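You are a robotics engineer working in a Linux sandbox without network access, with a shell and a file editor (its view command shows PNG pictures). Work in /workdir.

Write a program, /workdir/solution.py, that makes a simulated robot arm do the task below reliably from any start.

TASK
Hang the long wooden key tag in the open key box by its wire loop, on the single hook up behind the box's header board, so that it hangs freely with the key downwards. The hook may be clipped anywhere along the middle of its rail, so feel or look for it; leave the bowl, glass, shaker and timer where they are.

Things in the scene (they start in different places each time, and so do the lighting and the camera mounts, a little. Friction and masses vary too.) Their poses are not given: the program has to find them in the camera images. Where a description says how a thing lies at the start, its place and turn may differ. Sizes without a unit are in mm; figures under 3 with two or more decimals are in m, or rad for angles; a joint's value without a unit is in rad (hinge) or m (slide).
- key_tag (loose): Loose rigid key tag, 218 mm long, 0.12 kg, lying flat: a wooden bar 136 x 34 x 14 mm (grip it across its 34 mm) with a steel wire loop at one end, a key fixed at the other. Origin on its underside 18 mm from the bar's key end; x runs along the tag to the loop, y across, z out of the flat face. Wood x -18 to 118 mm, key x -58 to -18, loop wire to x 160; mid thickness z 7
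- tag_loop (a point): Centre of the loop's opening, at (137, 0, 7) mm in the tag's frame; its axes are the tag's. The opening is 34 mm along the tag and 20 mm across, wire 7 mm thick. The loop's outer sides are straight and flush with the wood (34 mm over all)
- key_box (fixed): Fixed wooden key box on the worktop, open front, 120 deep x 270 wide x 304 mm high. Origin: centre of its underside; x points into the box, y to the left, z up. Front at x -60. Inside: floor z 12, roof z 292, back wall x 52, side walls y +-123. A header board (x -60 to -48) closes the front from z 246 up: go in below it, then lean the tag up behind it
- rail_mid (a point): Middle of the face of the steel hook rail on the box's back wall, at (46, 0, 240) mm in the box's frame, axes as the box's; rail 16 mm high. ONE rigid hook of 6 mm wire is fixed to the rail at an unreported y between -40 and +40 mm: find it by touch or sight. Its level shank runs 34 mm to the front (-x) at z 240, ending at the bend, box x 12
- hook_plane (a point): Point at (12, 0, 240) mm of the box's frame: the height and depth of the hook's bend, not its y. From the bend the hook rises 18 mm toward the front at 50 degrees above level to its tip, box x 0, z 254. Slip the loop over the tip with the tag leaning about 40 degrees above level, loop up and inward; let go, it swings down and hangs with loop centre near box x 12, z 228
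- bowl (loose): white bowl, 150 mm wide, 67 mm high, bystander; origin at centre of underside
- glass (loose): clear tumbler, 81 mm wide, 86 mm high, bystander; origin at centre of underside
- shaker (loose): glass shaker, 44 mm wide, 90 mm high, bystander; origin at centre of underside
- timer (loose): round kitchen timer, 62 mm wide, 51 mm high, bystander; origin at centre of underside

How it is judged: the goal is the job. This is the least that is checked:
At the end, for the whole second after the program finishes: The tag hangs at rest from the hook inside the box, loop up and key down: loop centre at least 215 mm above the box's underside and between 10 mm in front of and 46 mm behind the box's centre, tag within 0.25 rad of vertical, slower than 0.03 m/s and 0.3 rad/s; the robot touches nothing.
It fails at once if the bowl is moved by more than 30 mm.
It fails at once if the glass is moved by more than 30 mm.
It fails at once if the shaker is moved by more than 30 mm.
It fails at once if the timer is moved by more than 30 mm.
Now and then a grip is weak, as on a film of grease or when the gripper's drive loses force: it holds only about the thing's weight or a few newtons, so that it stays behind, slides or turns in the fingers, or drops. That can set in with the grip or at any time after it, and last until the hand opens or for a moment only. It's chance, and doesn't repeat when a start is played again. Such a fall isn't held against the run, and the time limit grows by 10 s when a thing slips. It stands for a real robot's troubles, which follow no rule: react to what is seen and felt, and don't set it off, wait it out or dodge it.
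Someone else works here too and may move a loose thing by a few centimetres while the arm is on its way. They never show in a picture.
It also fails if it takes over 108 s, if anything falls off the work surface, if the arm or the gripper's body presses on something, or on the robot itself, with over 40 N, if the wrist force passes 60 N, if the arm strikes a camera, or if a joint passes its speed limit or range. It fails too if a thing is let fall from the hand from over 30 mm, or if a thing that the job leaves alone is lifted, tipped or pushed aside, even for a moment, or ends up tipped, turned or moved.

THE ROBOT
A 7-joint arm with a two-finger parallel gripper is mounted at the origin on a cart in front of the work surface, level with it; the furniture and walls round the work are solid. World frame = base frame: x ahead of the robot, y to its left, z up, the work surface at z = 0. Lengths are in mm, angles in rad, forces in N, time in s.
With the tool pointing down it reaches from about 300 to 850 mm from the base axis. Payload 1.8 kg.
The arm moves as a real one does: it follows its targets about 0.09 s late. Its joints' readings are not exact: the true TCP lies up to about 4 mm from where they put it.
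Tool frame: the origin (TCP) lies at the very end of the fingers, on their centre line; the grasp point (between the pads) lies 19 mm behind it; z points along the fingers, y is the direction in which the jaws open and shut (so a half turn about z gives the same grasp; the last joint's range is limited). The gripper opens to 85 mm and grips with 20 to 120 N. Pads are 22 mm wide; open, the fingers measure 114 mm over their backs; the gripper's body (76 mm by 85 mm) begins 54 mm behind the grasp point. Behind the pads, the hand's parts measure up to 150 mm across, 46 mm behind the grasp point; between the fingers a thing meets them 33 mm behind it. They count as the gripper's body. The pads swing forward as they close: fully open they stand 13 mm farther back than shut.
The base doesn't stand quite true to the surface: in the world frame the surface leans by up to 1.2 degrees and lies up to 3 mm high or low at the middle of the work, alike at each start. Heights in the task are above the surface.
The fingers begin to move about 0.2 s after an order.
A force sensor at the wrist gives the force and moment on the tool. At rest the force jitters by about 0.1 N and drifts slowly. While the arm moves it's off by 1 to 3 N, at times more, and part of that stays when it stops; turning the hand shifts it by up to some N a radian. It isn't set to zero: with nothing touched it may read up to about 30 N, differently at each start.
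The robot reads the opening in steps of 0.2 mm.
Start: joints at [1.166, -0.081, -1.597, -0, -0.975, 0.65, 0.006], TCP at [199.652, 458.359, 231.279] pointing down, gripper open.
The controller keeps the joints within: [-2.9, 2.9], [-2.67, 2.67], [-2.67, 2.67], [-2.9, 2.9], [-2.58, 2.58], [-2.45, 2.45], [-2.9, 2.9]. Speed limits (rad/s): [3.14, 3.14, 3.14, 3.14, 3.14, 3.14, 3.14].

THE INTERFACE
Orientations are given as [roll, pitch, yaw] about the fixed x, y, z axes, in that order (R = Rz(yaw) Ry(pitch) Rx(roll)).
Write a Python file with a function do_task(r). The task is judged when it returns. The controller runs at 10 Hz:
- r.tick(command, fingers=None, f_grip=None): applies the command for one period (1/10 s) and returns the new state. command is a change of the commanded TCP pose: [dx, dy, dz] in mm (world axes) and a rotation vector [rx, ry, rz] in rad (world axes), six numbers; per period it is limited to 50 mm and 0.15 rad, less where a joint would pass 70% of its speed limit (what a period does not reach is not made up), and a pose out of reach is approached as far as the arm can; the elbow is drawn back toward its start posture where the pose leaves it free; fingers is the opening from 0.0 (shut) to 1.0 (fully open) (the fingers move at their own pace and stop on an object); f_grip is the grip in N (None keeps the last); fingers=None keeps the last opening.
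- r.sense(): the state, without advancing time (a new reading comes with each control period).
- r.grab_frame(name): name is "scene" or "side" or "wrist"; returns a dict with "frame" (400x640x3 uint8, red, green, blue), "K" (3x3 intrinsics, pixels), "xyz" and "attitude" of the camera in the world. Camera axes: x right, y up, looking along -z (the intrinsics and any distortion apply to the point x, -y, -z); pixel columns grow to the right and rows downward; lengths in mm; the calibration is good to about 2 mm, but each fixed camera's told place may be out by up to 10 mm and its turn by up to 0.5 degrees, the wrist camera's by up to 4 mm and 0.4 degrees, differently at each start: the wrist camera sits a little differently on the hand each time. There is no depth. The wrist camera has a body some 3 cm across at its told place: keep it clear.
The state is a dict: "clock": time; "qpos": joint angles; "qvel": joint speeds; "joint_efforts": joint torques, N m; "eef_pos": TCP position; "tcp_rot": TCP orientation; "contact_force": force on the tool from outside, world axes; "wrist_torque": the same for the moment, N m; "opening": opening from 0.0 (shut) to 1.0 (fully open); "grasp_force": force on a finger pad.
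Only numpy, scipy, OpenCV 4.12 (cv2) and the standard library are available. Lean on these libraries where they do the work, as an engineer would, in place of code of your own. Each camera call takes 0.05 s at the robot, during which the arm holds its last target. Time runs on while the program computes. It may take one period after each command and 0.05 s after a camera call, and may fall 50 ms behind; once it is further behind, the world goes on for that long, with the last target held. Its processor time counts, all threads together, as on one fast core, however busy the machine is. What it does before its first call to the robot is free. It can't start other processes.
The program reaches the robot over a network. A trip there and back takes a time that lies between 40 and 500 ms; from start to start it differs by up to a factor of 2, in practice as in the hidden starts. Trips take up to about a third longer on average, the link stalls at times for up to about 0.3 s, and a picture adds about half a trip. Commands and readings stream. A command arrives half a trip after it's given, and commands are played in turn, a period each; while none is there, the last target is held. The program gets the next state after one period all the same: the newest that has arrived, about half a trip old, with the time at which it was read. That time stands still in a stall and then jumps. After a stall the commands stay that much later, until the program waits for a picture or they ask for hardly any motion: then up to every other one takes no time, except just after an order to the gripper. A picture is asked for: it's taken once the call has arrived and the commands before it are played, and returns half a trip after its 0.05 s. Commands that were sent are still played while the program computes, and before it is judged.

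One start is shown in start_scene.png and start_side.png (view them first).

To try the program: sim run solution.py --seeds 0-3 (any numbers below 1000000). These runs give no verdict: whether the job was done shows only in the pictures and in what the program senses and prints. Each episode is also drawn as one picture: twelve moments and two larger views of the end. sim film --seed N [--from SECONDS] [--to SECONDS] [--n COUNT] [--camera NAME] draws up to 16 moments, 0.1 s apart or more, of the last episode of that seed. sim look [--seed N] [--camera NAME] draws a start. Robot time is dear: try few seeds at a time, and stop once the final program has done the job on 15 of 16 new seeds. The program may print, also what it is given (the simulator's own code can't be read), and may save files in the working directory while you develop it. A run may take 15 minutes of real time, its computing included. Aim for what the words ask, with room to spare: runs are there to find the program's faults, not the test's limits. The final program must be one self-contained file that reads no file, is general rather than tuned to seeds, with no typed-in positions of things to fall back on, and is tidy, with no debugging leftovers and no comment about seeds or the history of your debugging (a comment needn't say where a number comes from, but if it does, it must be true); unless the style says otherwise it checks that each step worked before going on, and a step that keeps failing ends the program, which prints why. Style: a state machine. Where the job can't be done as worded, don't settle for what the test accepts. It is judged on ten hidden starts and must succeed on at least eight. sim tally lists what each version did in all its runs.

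View /workdir/start_scene.png

View /workdir/start_side.png

```bash
cd /workdir; ls -la; sim --help; nproc; python3 -V; python3 -c "import matplotlib"
```

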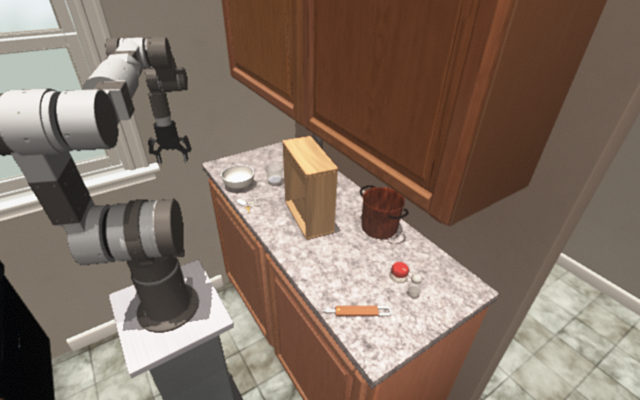

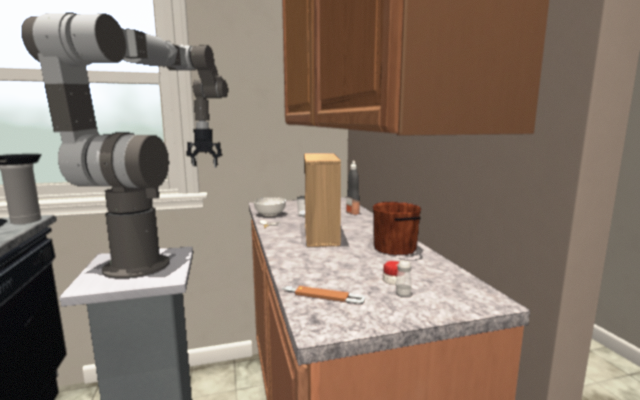

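```text
total 684
drwxr-xr-x  3 agent agent   4096 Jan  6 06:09 .
drwxr-xr-x 23 root  root    4096 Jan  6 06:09 ..
drwxr-xr-x  2 agent agent   4096 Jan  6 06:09 pics
-rw-r--r--  1 agent agent 369547 Jan  1  1970 start_scene.png
-rw-r--r--  1 agent agent 312689 Jan  1  1970 start_side.png
usage: sim [-h] {run,look,film,tally} ...

positional arguments:
  {run,look,film,tally}

options:
  -h, --help            show this help message and exit
4
Python 3.13.15
Traceback (most recent call last):
  File "<string>", line 1, in <module>
    import matplotlib
ModuleNotFoundError: No module named 'matplotlib'
```

```bash
cd /workdir; for c in run look film tally; do sim $c --help; done; ls pics; sim tally; for s in 0 1 2 3 4 5; do sim look --seed $s; done; sim look --seed 0 --camera wrist; ls pics
```

```text
usage: sim run [-h] [--seeds SEEDS] [--film] program

positional arguments:
  program

options:
  -h, --help     show this help message and exit
  --seeds SEEDS
  --film
usage: sim look [-h] [--seed SEED] [--camera CAMERA]

options:
  -h, --help       show this help message and exit
  --seed SEED
  --camera CAMERA
usage: sim film [-h] [--seed SEED] [--from START] [--to STOP] [--n N]
                [--camera CAMERA]

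options:
  -h, --help       show this help message and exit
  --seed SEED
  --from START
  --to STOP
  --n N
  --camera CAMERA
usage: sim tally [-h] [program]

positional arguments:
  program

options:
  -h, --help  show this help message and exit
no runs yet
picture: /workdir/pics/look_1.png
picture: /workdir/pics/look_2.png
picture: /workdir/pics/look_3.png
picture: /workdir/pics/look_4.png
picture: /workdir/pics/look_5.png
picture: /workdir/pics/look_6.png
picture: /workdir/pics/look_7.png
look_1.png
look_2.png
look_3.png
look_4.png
look_5.png
look_6.png
look_7.png
```

```bash
cd /workdir; python3 -c "
import cv2,numpy as np
im=[cv2.imread(f'pics/look_{i}.png') for i in range(1,8)]
print([i.shape for i in im])
cv2.imwrite('m.png',np.vstack([np.hstack(im[i:i+2]) for i in (0,2,4)]))"
```

View /workdir/m.png

View /workdir/pics/look_7.png

```text
[(400, 640, 3), (400, 640, 3), (400, 640, 3), (400, 640, 3), (400, 640, 3), (400, 640, 3), (400, 640, 3)]
```

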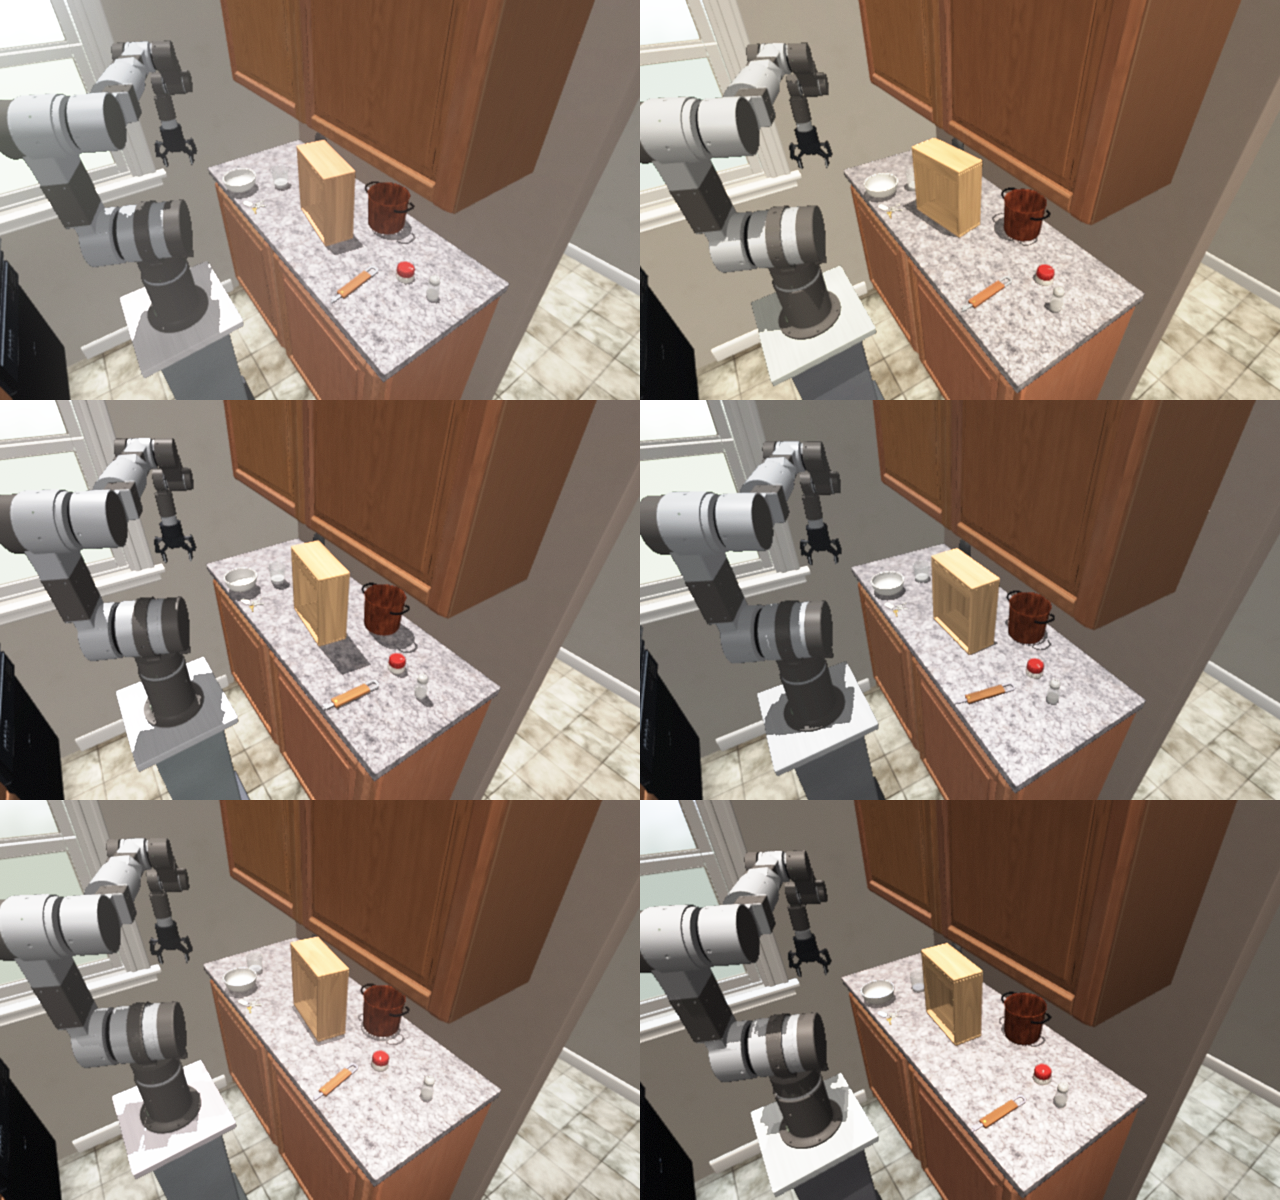

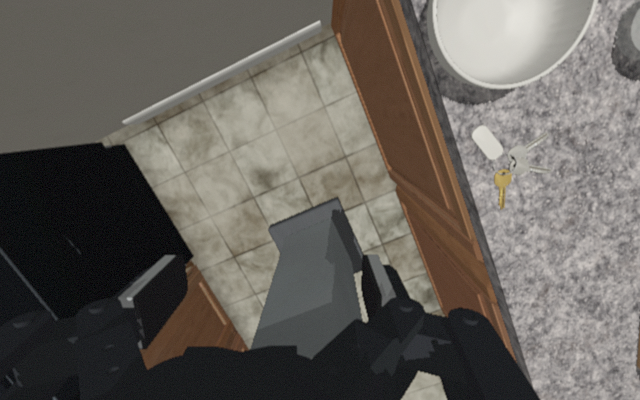

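```bash
cd /workdir; mkdir -p d; cat > p0.py <<'E'
import numpy as np, pickle, time, os
def do_task(r):
    s=r.sense(); print(s)
    out={}
    for n in ("scene","side","wrist"):
        f=r.grab_frame(n); out[n]=f
        print(n,{k:v for k,v in f.items() if k!='frame'}, r.sense()['clock'])
    out['s']=s
    pickle.dump(out,open('d/p0_%d.pk'%len(os.listdir('d')),'wb'))
E
sim run p0.py --seeds 0-1; ls d
```

```text
seed 0: ran (2.91 s)
  peaks (forces smoothed over 0.04 s; joint_speed as a share of its limit): {'wrist_N': 0.1, 'joint_speed': 0.0}
  printed:
    {'clock': 0.0, 'qpos': array([ 1.16605391e+00, -7.56518352e-02, -1.59726338e+00,  1.23838924e-03,
           -9.77426400e-01,  6.50543013e-01,  6.20404202e-03]), 'qvel': array([-3.68253678e-04, -3.01489880e-04, -1.09080813e-04,  3.02729358e-04,
            8.86734810e-05,  2.29359315e-03, -2.49171497e-05]), 'joint_efforts': array([ 2.97098716e-01, -3.35995095e+01,  4.69493830e+01, -1.62872395e+00,
            2.31305997e+00, -1.99648328e-02,  4.57300404e-02]), 'eef_pos': array([198.62965282, 457.1649875 , 228.23649927]), 'tcp_rot': array([-3.14040531,  0.00799578,  1.15992045]), 'contact_force': array([  4.96583096,   9.3307404 , -15.6153648 ]), 'wrist_torque': array([ 0.22335581, -0.29108943, -0.10459601]), 'grasp_force': 0.0, 'opening': 0.9988992974238876}
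    scene {'K': array([[367.20389891,   0.        , 321.26368727],
           [  0.        , 367.20389891, 199.82809632],
           [  0.        ,   0.        ,   1.        ]]), 'xyz': array([ -40.68093861, -888.75938161,  961.353835  ]), 'attitude': array([ 0.95392183,  0.01551442, -0.59936512])} 0.3667
    side {'K': array([[374.66302336,   0.        , 327.39836542],
           [  0.        , 374.66302336, 199.19718099],
           [  0.        ,   0.        ,   1.        ]]), 'xyz': array([  243.09287377, -1182.58989215,   422.13252021]), 'attitude': array([ 1.36959817,  0.01374097, -0.27972351])} 0.9167
    wrist {'K': array([[293.26775631,   0.        , 319.40934788],
           [  0.        , 293.26775631, 200.86975093],
           [  0.        ,   0.        ,   1.        ]]), 'xyz': array([248.67094524, 513.15647268, 371.11889303]), 'attitude': array([-0.28929452,  0.00189428, -0.41120272])} 1.45
seed 1: ran (3.42 s)
  peaks (forces smoothed over 0.04 s; joint_speed as a share of its limit): {'wrist_N': 0.1, 'joint_speed': 0.0}
  printed:
    {'clock': 0.0, 'qpos': array([ 1.16605625e+00, -7.56496990e-02, -1.59726663e+00,  1.23606896e-03,
           -9.77425742e-01,  6.50549179e-01,  6.19943458e-03]), 'qvel': array([-2.25355135e-04,  6.14212568e-05,  1.75530823e-03,  1.14811013e-03,
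            2.11338554e-04,  1.55183814e-03,  2.55047144e-04]), 'joint_efforts': array([ 3.03771663e-01, -3.35498565e+01,  4.69732530e+01, -1.56961754e+00,
            2.35729029e+00, -8.94579522e-04,  4.49526071e-02]), 'eef_pos': array([198.62822824, 457.16203235, 228.23384241]), 'tcp_rot': array([-3.14040765,  0.00800666,  1.15992726]), 'contact_force': array([ 1.33049309, -9.0475515 , -4.03074177]), 'wrist_torque': array([-0.09581161,  0.02937006, -0.11256365]), 'grasp_force': 0.0, 'opening': 0.9988992974238876}
    scene {'K': array([[367.20389891,   0.        , 321.26368727],
           [  0.        , 367.20389891, 199.82809632],
           [  0.        ,   0.        ,   1.        ]]), 'xyz': array([ -22.76869255, -869.221506  ,  960.10201117]), 'attitude': array([ 0.95736791, -0.01147941, -0.59146892])} 0.4833
    side {'K': array([[374.66302336,   0.        , 327.39836542],
           [  0.        , 374.66302336, 199.19718099],
           [  0.        ,   0.        ,   1.        ]]), 'xyz': array([  260.57670295, -1177.71221105,   445.91135449]), 'attitude': array([ 1.33410975e+00, -2.99317289e-05, -2.69049390e-01])} 1.1917
    wrist {'K': array([[293.26775631,   0.        , 319.40934788],
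           [  0.        , 293.26775631, 200.86975093],
           [  0.        ,   0.        ,   1.        ]]), 'xyz': array([248.6728994 , 513.15522372, 371.12034634]), 'attitude': array([-0.28929488,  0.00189505, -0.41120149])} 1.9
2 run
p0_0.pk
p0_1.pk
```

```bash
cd /workdir; cat > u.py <<'E'
import numpy as np, pickle, cv2
from scipy.spatial.transform import Rotation as Rot
def RR(a): return Rot.from_euler('xyz',a).as_matrix()
def ray(f,u,v):
    K=f['K']; d=np.array([(u-K[0,2])/K[0,0],-(v-K[1,2])/K[1,1],-1]); return RR(f['attitude'])@d
def onz(f,u,v,z):
    d=ray(f,u,v); return f['xyz']+d*(z-f['xyz'][2])/d[2]
def proj(f,P):
    p=(np.asarray(P,float)-f['xyz'])@RR(f['attitude']); K=f['K']
    return np.stack([K[0,2]+K[0,0]*p[...,0]/-p[...,2],K[1,2]-K[1,1]*p[...,1]/-p[...,2]],-1)
def tri(obs):
    A=np.zeros((3,3));b=np.zeros(3)
    for f,u,v in obs:
        d=ray(f,u,v);d/=np.linalg.norm(d);M=np.eye(3)-np.outer(d,d);A+=M;b+=M@f['xyz']
    return np.linalg.solve(A,b)
E
python3 -c "
from u import *
o=pickle.load(open('d/p0_0.pk','rb'))
cv2.imwrite('m.png',cv2.resize(np.vstack([o[n]['frame'][...,::-1] for n in ('scene','side')]),None,fx=2,fy=2,interpolation=cv2.INTER_CUBIC))
R=RR(o['s']['tcp_rot']);print(R.T@(o['wrist']['xyz']-o['s']['eef_pos']),R.T@RR(o['wrist']['attitude']))
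"
```

View /workdir/m.png

```text
[  70.17378014   23.3423863  -143.47588435] [[-3.11680956e-04  9.60695835e-01  2.77602981e-01]
 [ 9.99999700e-01  1.02474185e-04  7.68126983e-04]
 [ 7.09489254e-04  2.77603137e-01 -9.60695579e-01]]
```

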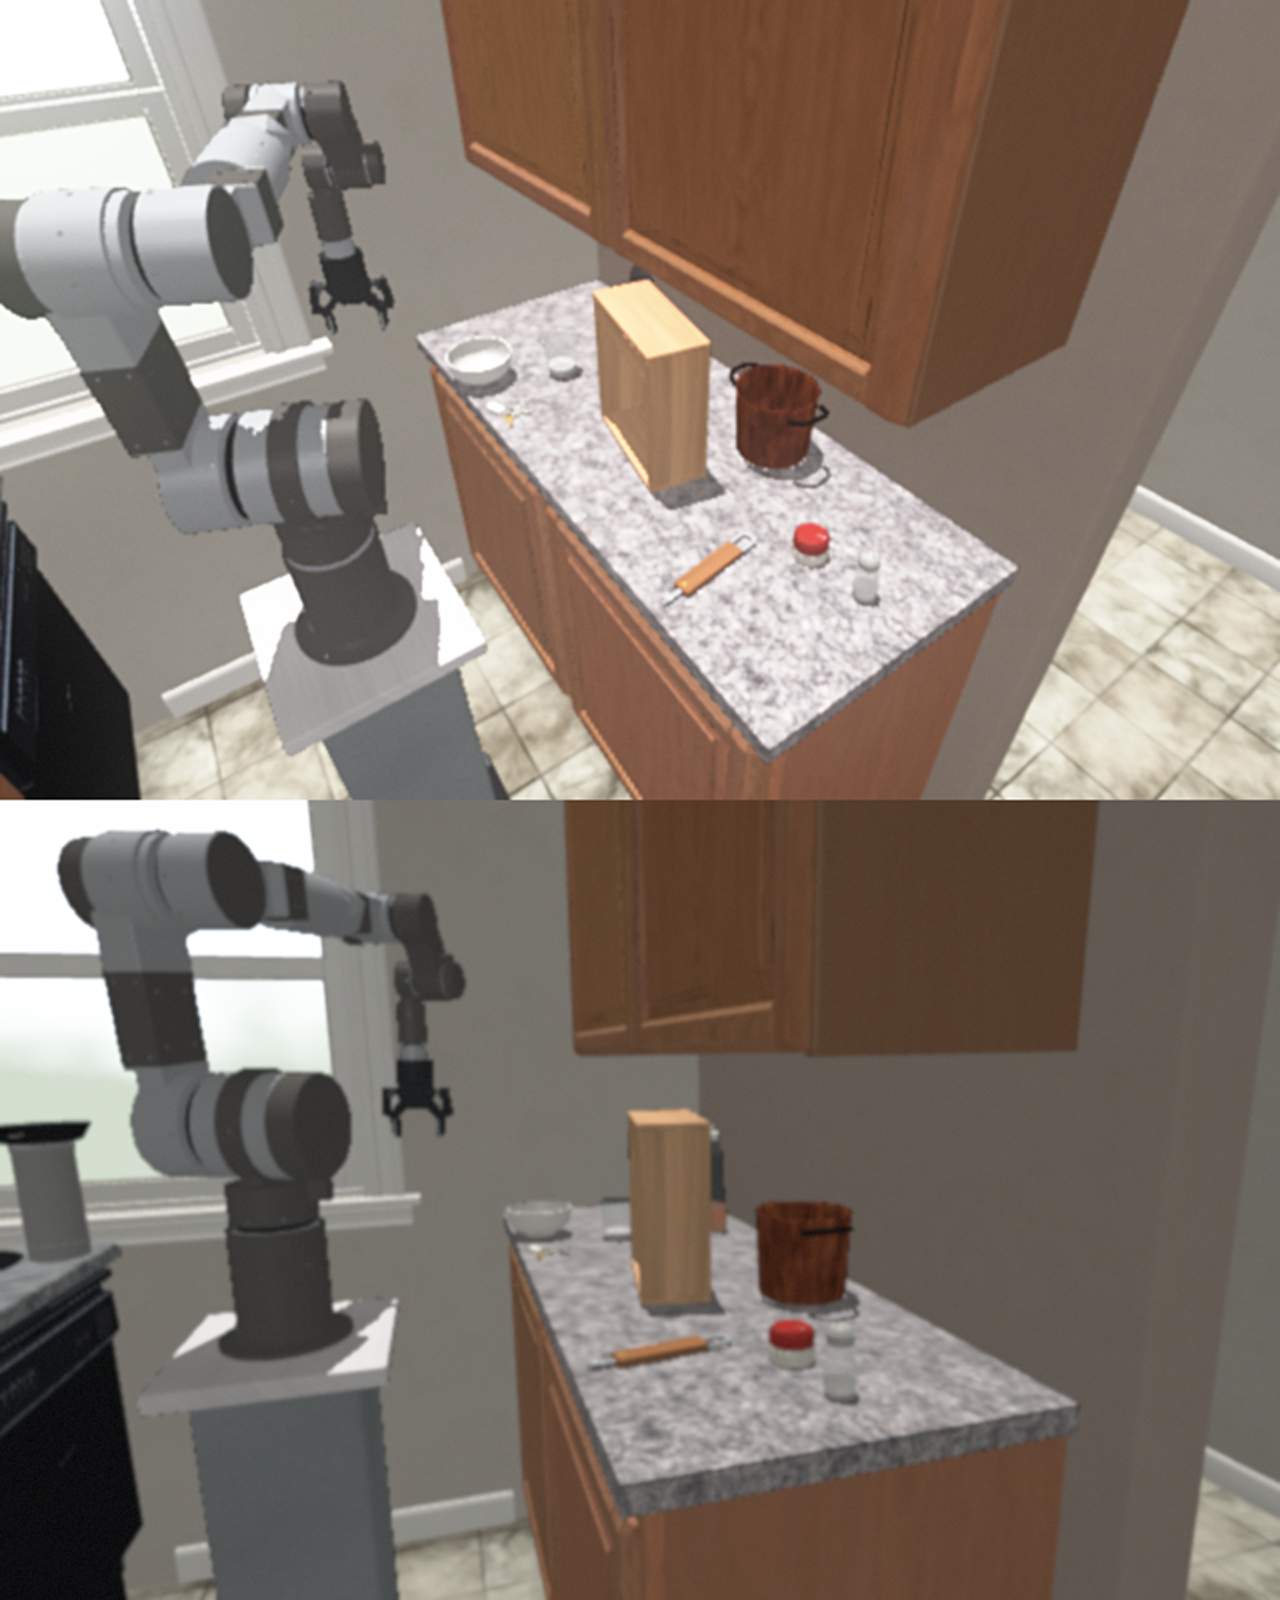

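```bash
cd /workdir; python3 -c "
from u import *
np.set_printoptions(precision=0,suppress=True)
o=pickle.load(open('d/p0_0.pk','rb'));a=o['scene'];b=o['side']
def T(n,u,v,u2,v2): print(n,tri([(a,u/2,v/2),(b,u2/2,(v2-800)/2)]))
T('cab',910,426,808,1055);T('cab2',468,162,576,1054)
T('boxtop',645,358,638,1124);T('boxtop2',710,343,706,1121);T('boxbot',653,491,642,1304)
T('cnt',770,752,622,1487);T('cnt',1016,570,1078,1405);T('cnt',418,337,505,1210)
T('tag',683,590,615,1358);T('tag',737,548,705,1343)
T('timer',812,540,792,1330)
T('j5',330,110,410,915);T('j6',365,165,445,978)
for p in [(595,293),(645,281),(645,358),(710,343)]: print(onz(a,p[0]/2,p[1]/2,304))
"
```

```text
cab [ 611. -482.  414.]
cab2 [606. 830. 405.]
boxtop [549. -13. 299.]
boxtop2 [657. -49. 305.]
boxbot [551. -26.   0.]
cnt [ 389. -538.    1.]
cnt [ 937. -540.    5.]
cnt [395. 814.  -3.]
tag [ 449. -259.   13.]
tag [ 586. -235.    7.]
timer [ 677. -320.   46.]
j5 [220. 371. 672.]
j6 [274. 440. 562.]
[601. 233. 304.]
[710. 219. 304.]
[546. -20. 304.]
[665. -46. 304.]
```

```bash
cd /workdir; cat > pl.py <<'E'
import numpy as np, pickle, time, os
from scipy.spatial.transform import Rotation as Rot
def RR(a): return Rot.from_euler('xyz',a).as_matrix()
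def tool(yaw,pitch):
    # pitch: 0 = down, 90 = horizontal outward
    return Rot.from_euler('z',yaw).as_matrix()@Rot.from_euler('y',-np.radians(pitch)).as_matrix()@np.diag([1.,-1,-1])
class A:
    def __init__(s,r):
        s.r=r; s.s=r.sense(); s.log=[]; s.fr=[]; s.p=s.s['eef_pos'].copy(); s.R=RR(s.s['tcp_rot'])
    def tick(s,c=np.zeros(6),**k):
        s.s=s.r.tick(list(c),**k); s.log.append((s.s,s.p.copy(),s.R.copy()))
    def go(s,p,R,v=20,w=.06):
        p=np.array(p,float);d=p-s.p; rv=Rot.from_matrix(R@s.R.T).as_rotvec()
        n=int(max(3,1.57*np.linalg.norm(d)/v,1.57*np.linalg.norm(rv)/w))
        u=np.diff(.5-.5*np.cos(np.linspace(0,np.pi,n+1)))
        for k in u:
            s.p=s.p+d*k; s.R=Rot.from_rotvec(rv*k).as_matrix()@s.R
            s.tick(np.r_[d*k,rv*k])
    def wait(s,n,**k):
        for i in range(n): s.tick(**k)
    def snap(s,*names):
        s.wait(5)
        for n in names:
            f=s.r.grab_frame(n); s.fr.append((n,f,s.r.sense()))
        print(np.round(s.s['eef_pos']-s.p,1),np.round(s.s['qpos'],2),np.round(s.s['contact_force'],1),s.s['clock'])
    def save(s,n): pickle.dump((s.log,s.fr),open('d/%s.pk'%n,'wb'))
E
cat > p1.py <<'E'
exec(open('/workdir/pl.py').read())
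def do_task(r):
    a=A(r)
    a.snap('scene','side')
    a.go([220,510,280],tool(1.16,35)); a.snap()
    a.go([220,510,280],tool(1.5,35)); a.snap()
    a.go([220,510,280],tool(.8,35)); a.snap()
    a.go([330,350,330],tool(.7,25)); a.snap('wrist')
    a.go([440,100,300],tool(0.,35)); a.snap('wrist','side')
    a.go([470,100,230],tool(-.2,55)); a.snap('wrist','side')
    a.go([440,-100,250],tool(-.1,25)); a.snap('wrist')
    a.go([470,-255,150],tool(.17,25)); a.snap('wrist','side')
    a.go([470,-255,80],tool(.17,25)); a.wait(6,fingers=0.4); a.snap('wrist','side')
    a.wait(6,fingers=0.); a.snap('wrist')
    a.save('p1')
E
sim run p1.py --seeds 0
```

```text
seed 0: ran (27.19 s)
  peaks (forces smoothed over 0.04 s; joint_speed as a share of its limit): {'wrist_N': 2.49, 'joint_speed': 0.67}
  printed:
    [-0.   0.1  0.1] [ 1.17 -0.08 -1.6   0.   -0.98  0.65  0.01] [  4.7   9.1 -15.6] 0.3417
    [1.  0.9 3.2] [ 1.18 -0.57 -2.02 -0.01 -0.88  0.19  0.02] [  4.3   9.5 -15. ] 3.5083
    [1.2 1.3 1.4] [ 0.91 -0.51 -1.99  0.36 -0.88  0.27 -0.65] [  3.7   9.1 -15.1] 4.8083
    [1.2 0.  2.3] [ 1.45 -0.49 -2.   -0.39 -0.89  0.26  0.72] [  4.8   9.3 -14.9] 7.1083
    [1.1 1.3 4. ] [ 0.9  -0.6  -1.87 -0.09 -1.04  0.39  0.19] [  4.8   9.  -15.4] 9.1083
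    [0.9 1.2 2.9] [ 0.53 -0.88 -2.15 -0.31 -1.1   0.23  0.52] [  5.7   8.8 -14.8] 12.25
    [1.9 3.2 3.7] [ 0.99 -0.99 -2.61 -0.95 -1.02  0.2   1.39] [  5.3   8.1 -13.8] 14.8333
    [0.4 1.3 2.2] [-0.3  -0.66 -2.03  0.08 -1.19  0.14 -0.2 ] [  6.2   8.6 -15.3] 17.9083
    [0.3 1.5 2.1] [-0.78 -0.24 -1.96  0.39 -0.91  0.27 -1.06] [  5.8   8.5 -14.8] 20.35
    [1.3 1.4 2.9] [-0.78 -0.16 -2.04  0.42 -0.82  0.21 -1.13] [  5.8   8.3 -14.8] 23.025
    [0.9 0.9 3.1] [-0.78 -0.16 -2.05  0.42 -0.81  0.22 -1.13] [  5.5   8.7 -15.1] 25.1917
seed 0 drawn, picture: /workdir/pics/film_3_0.png
1 run
```

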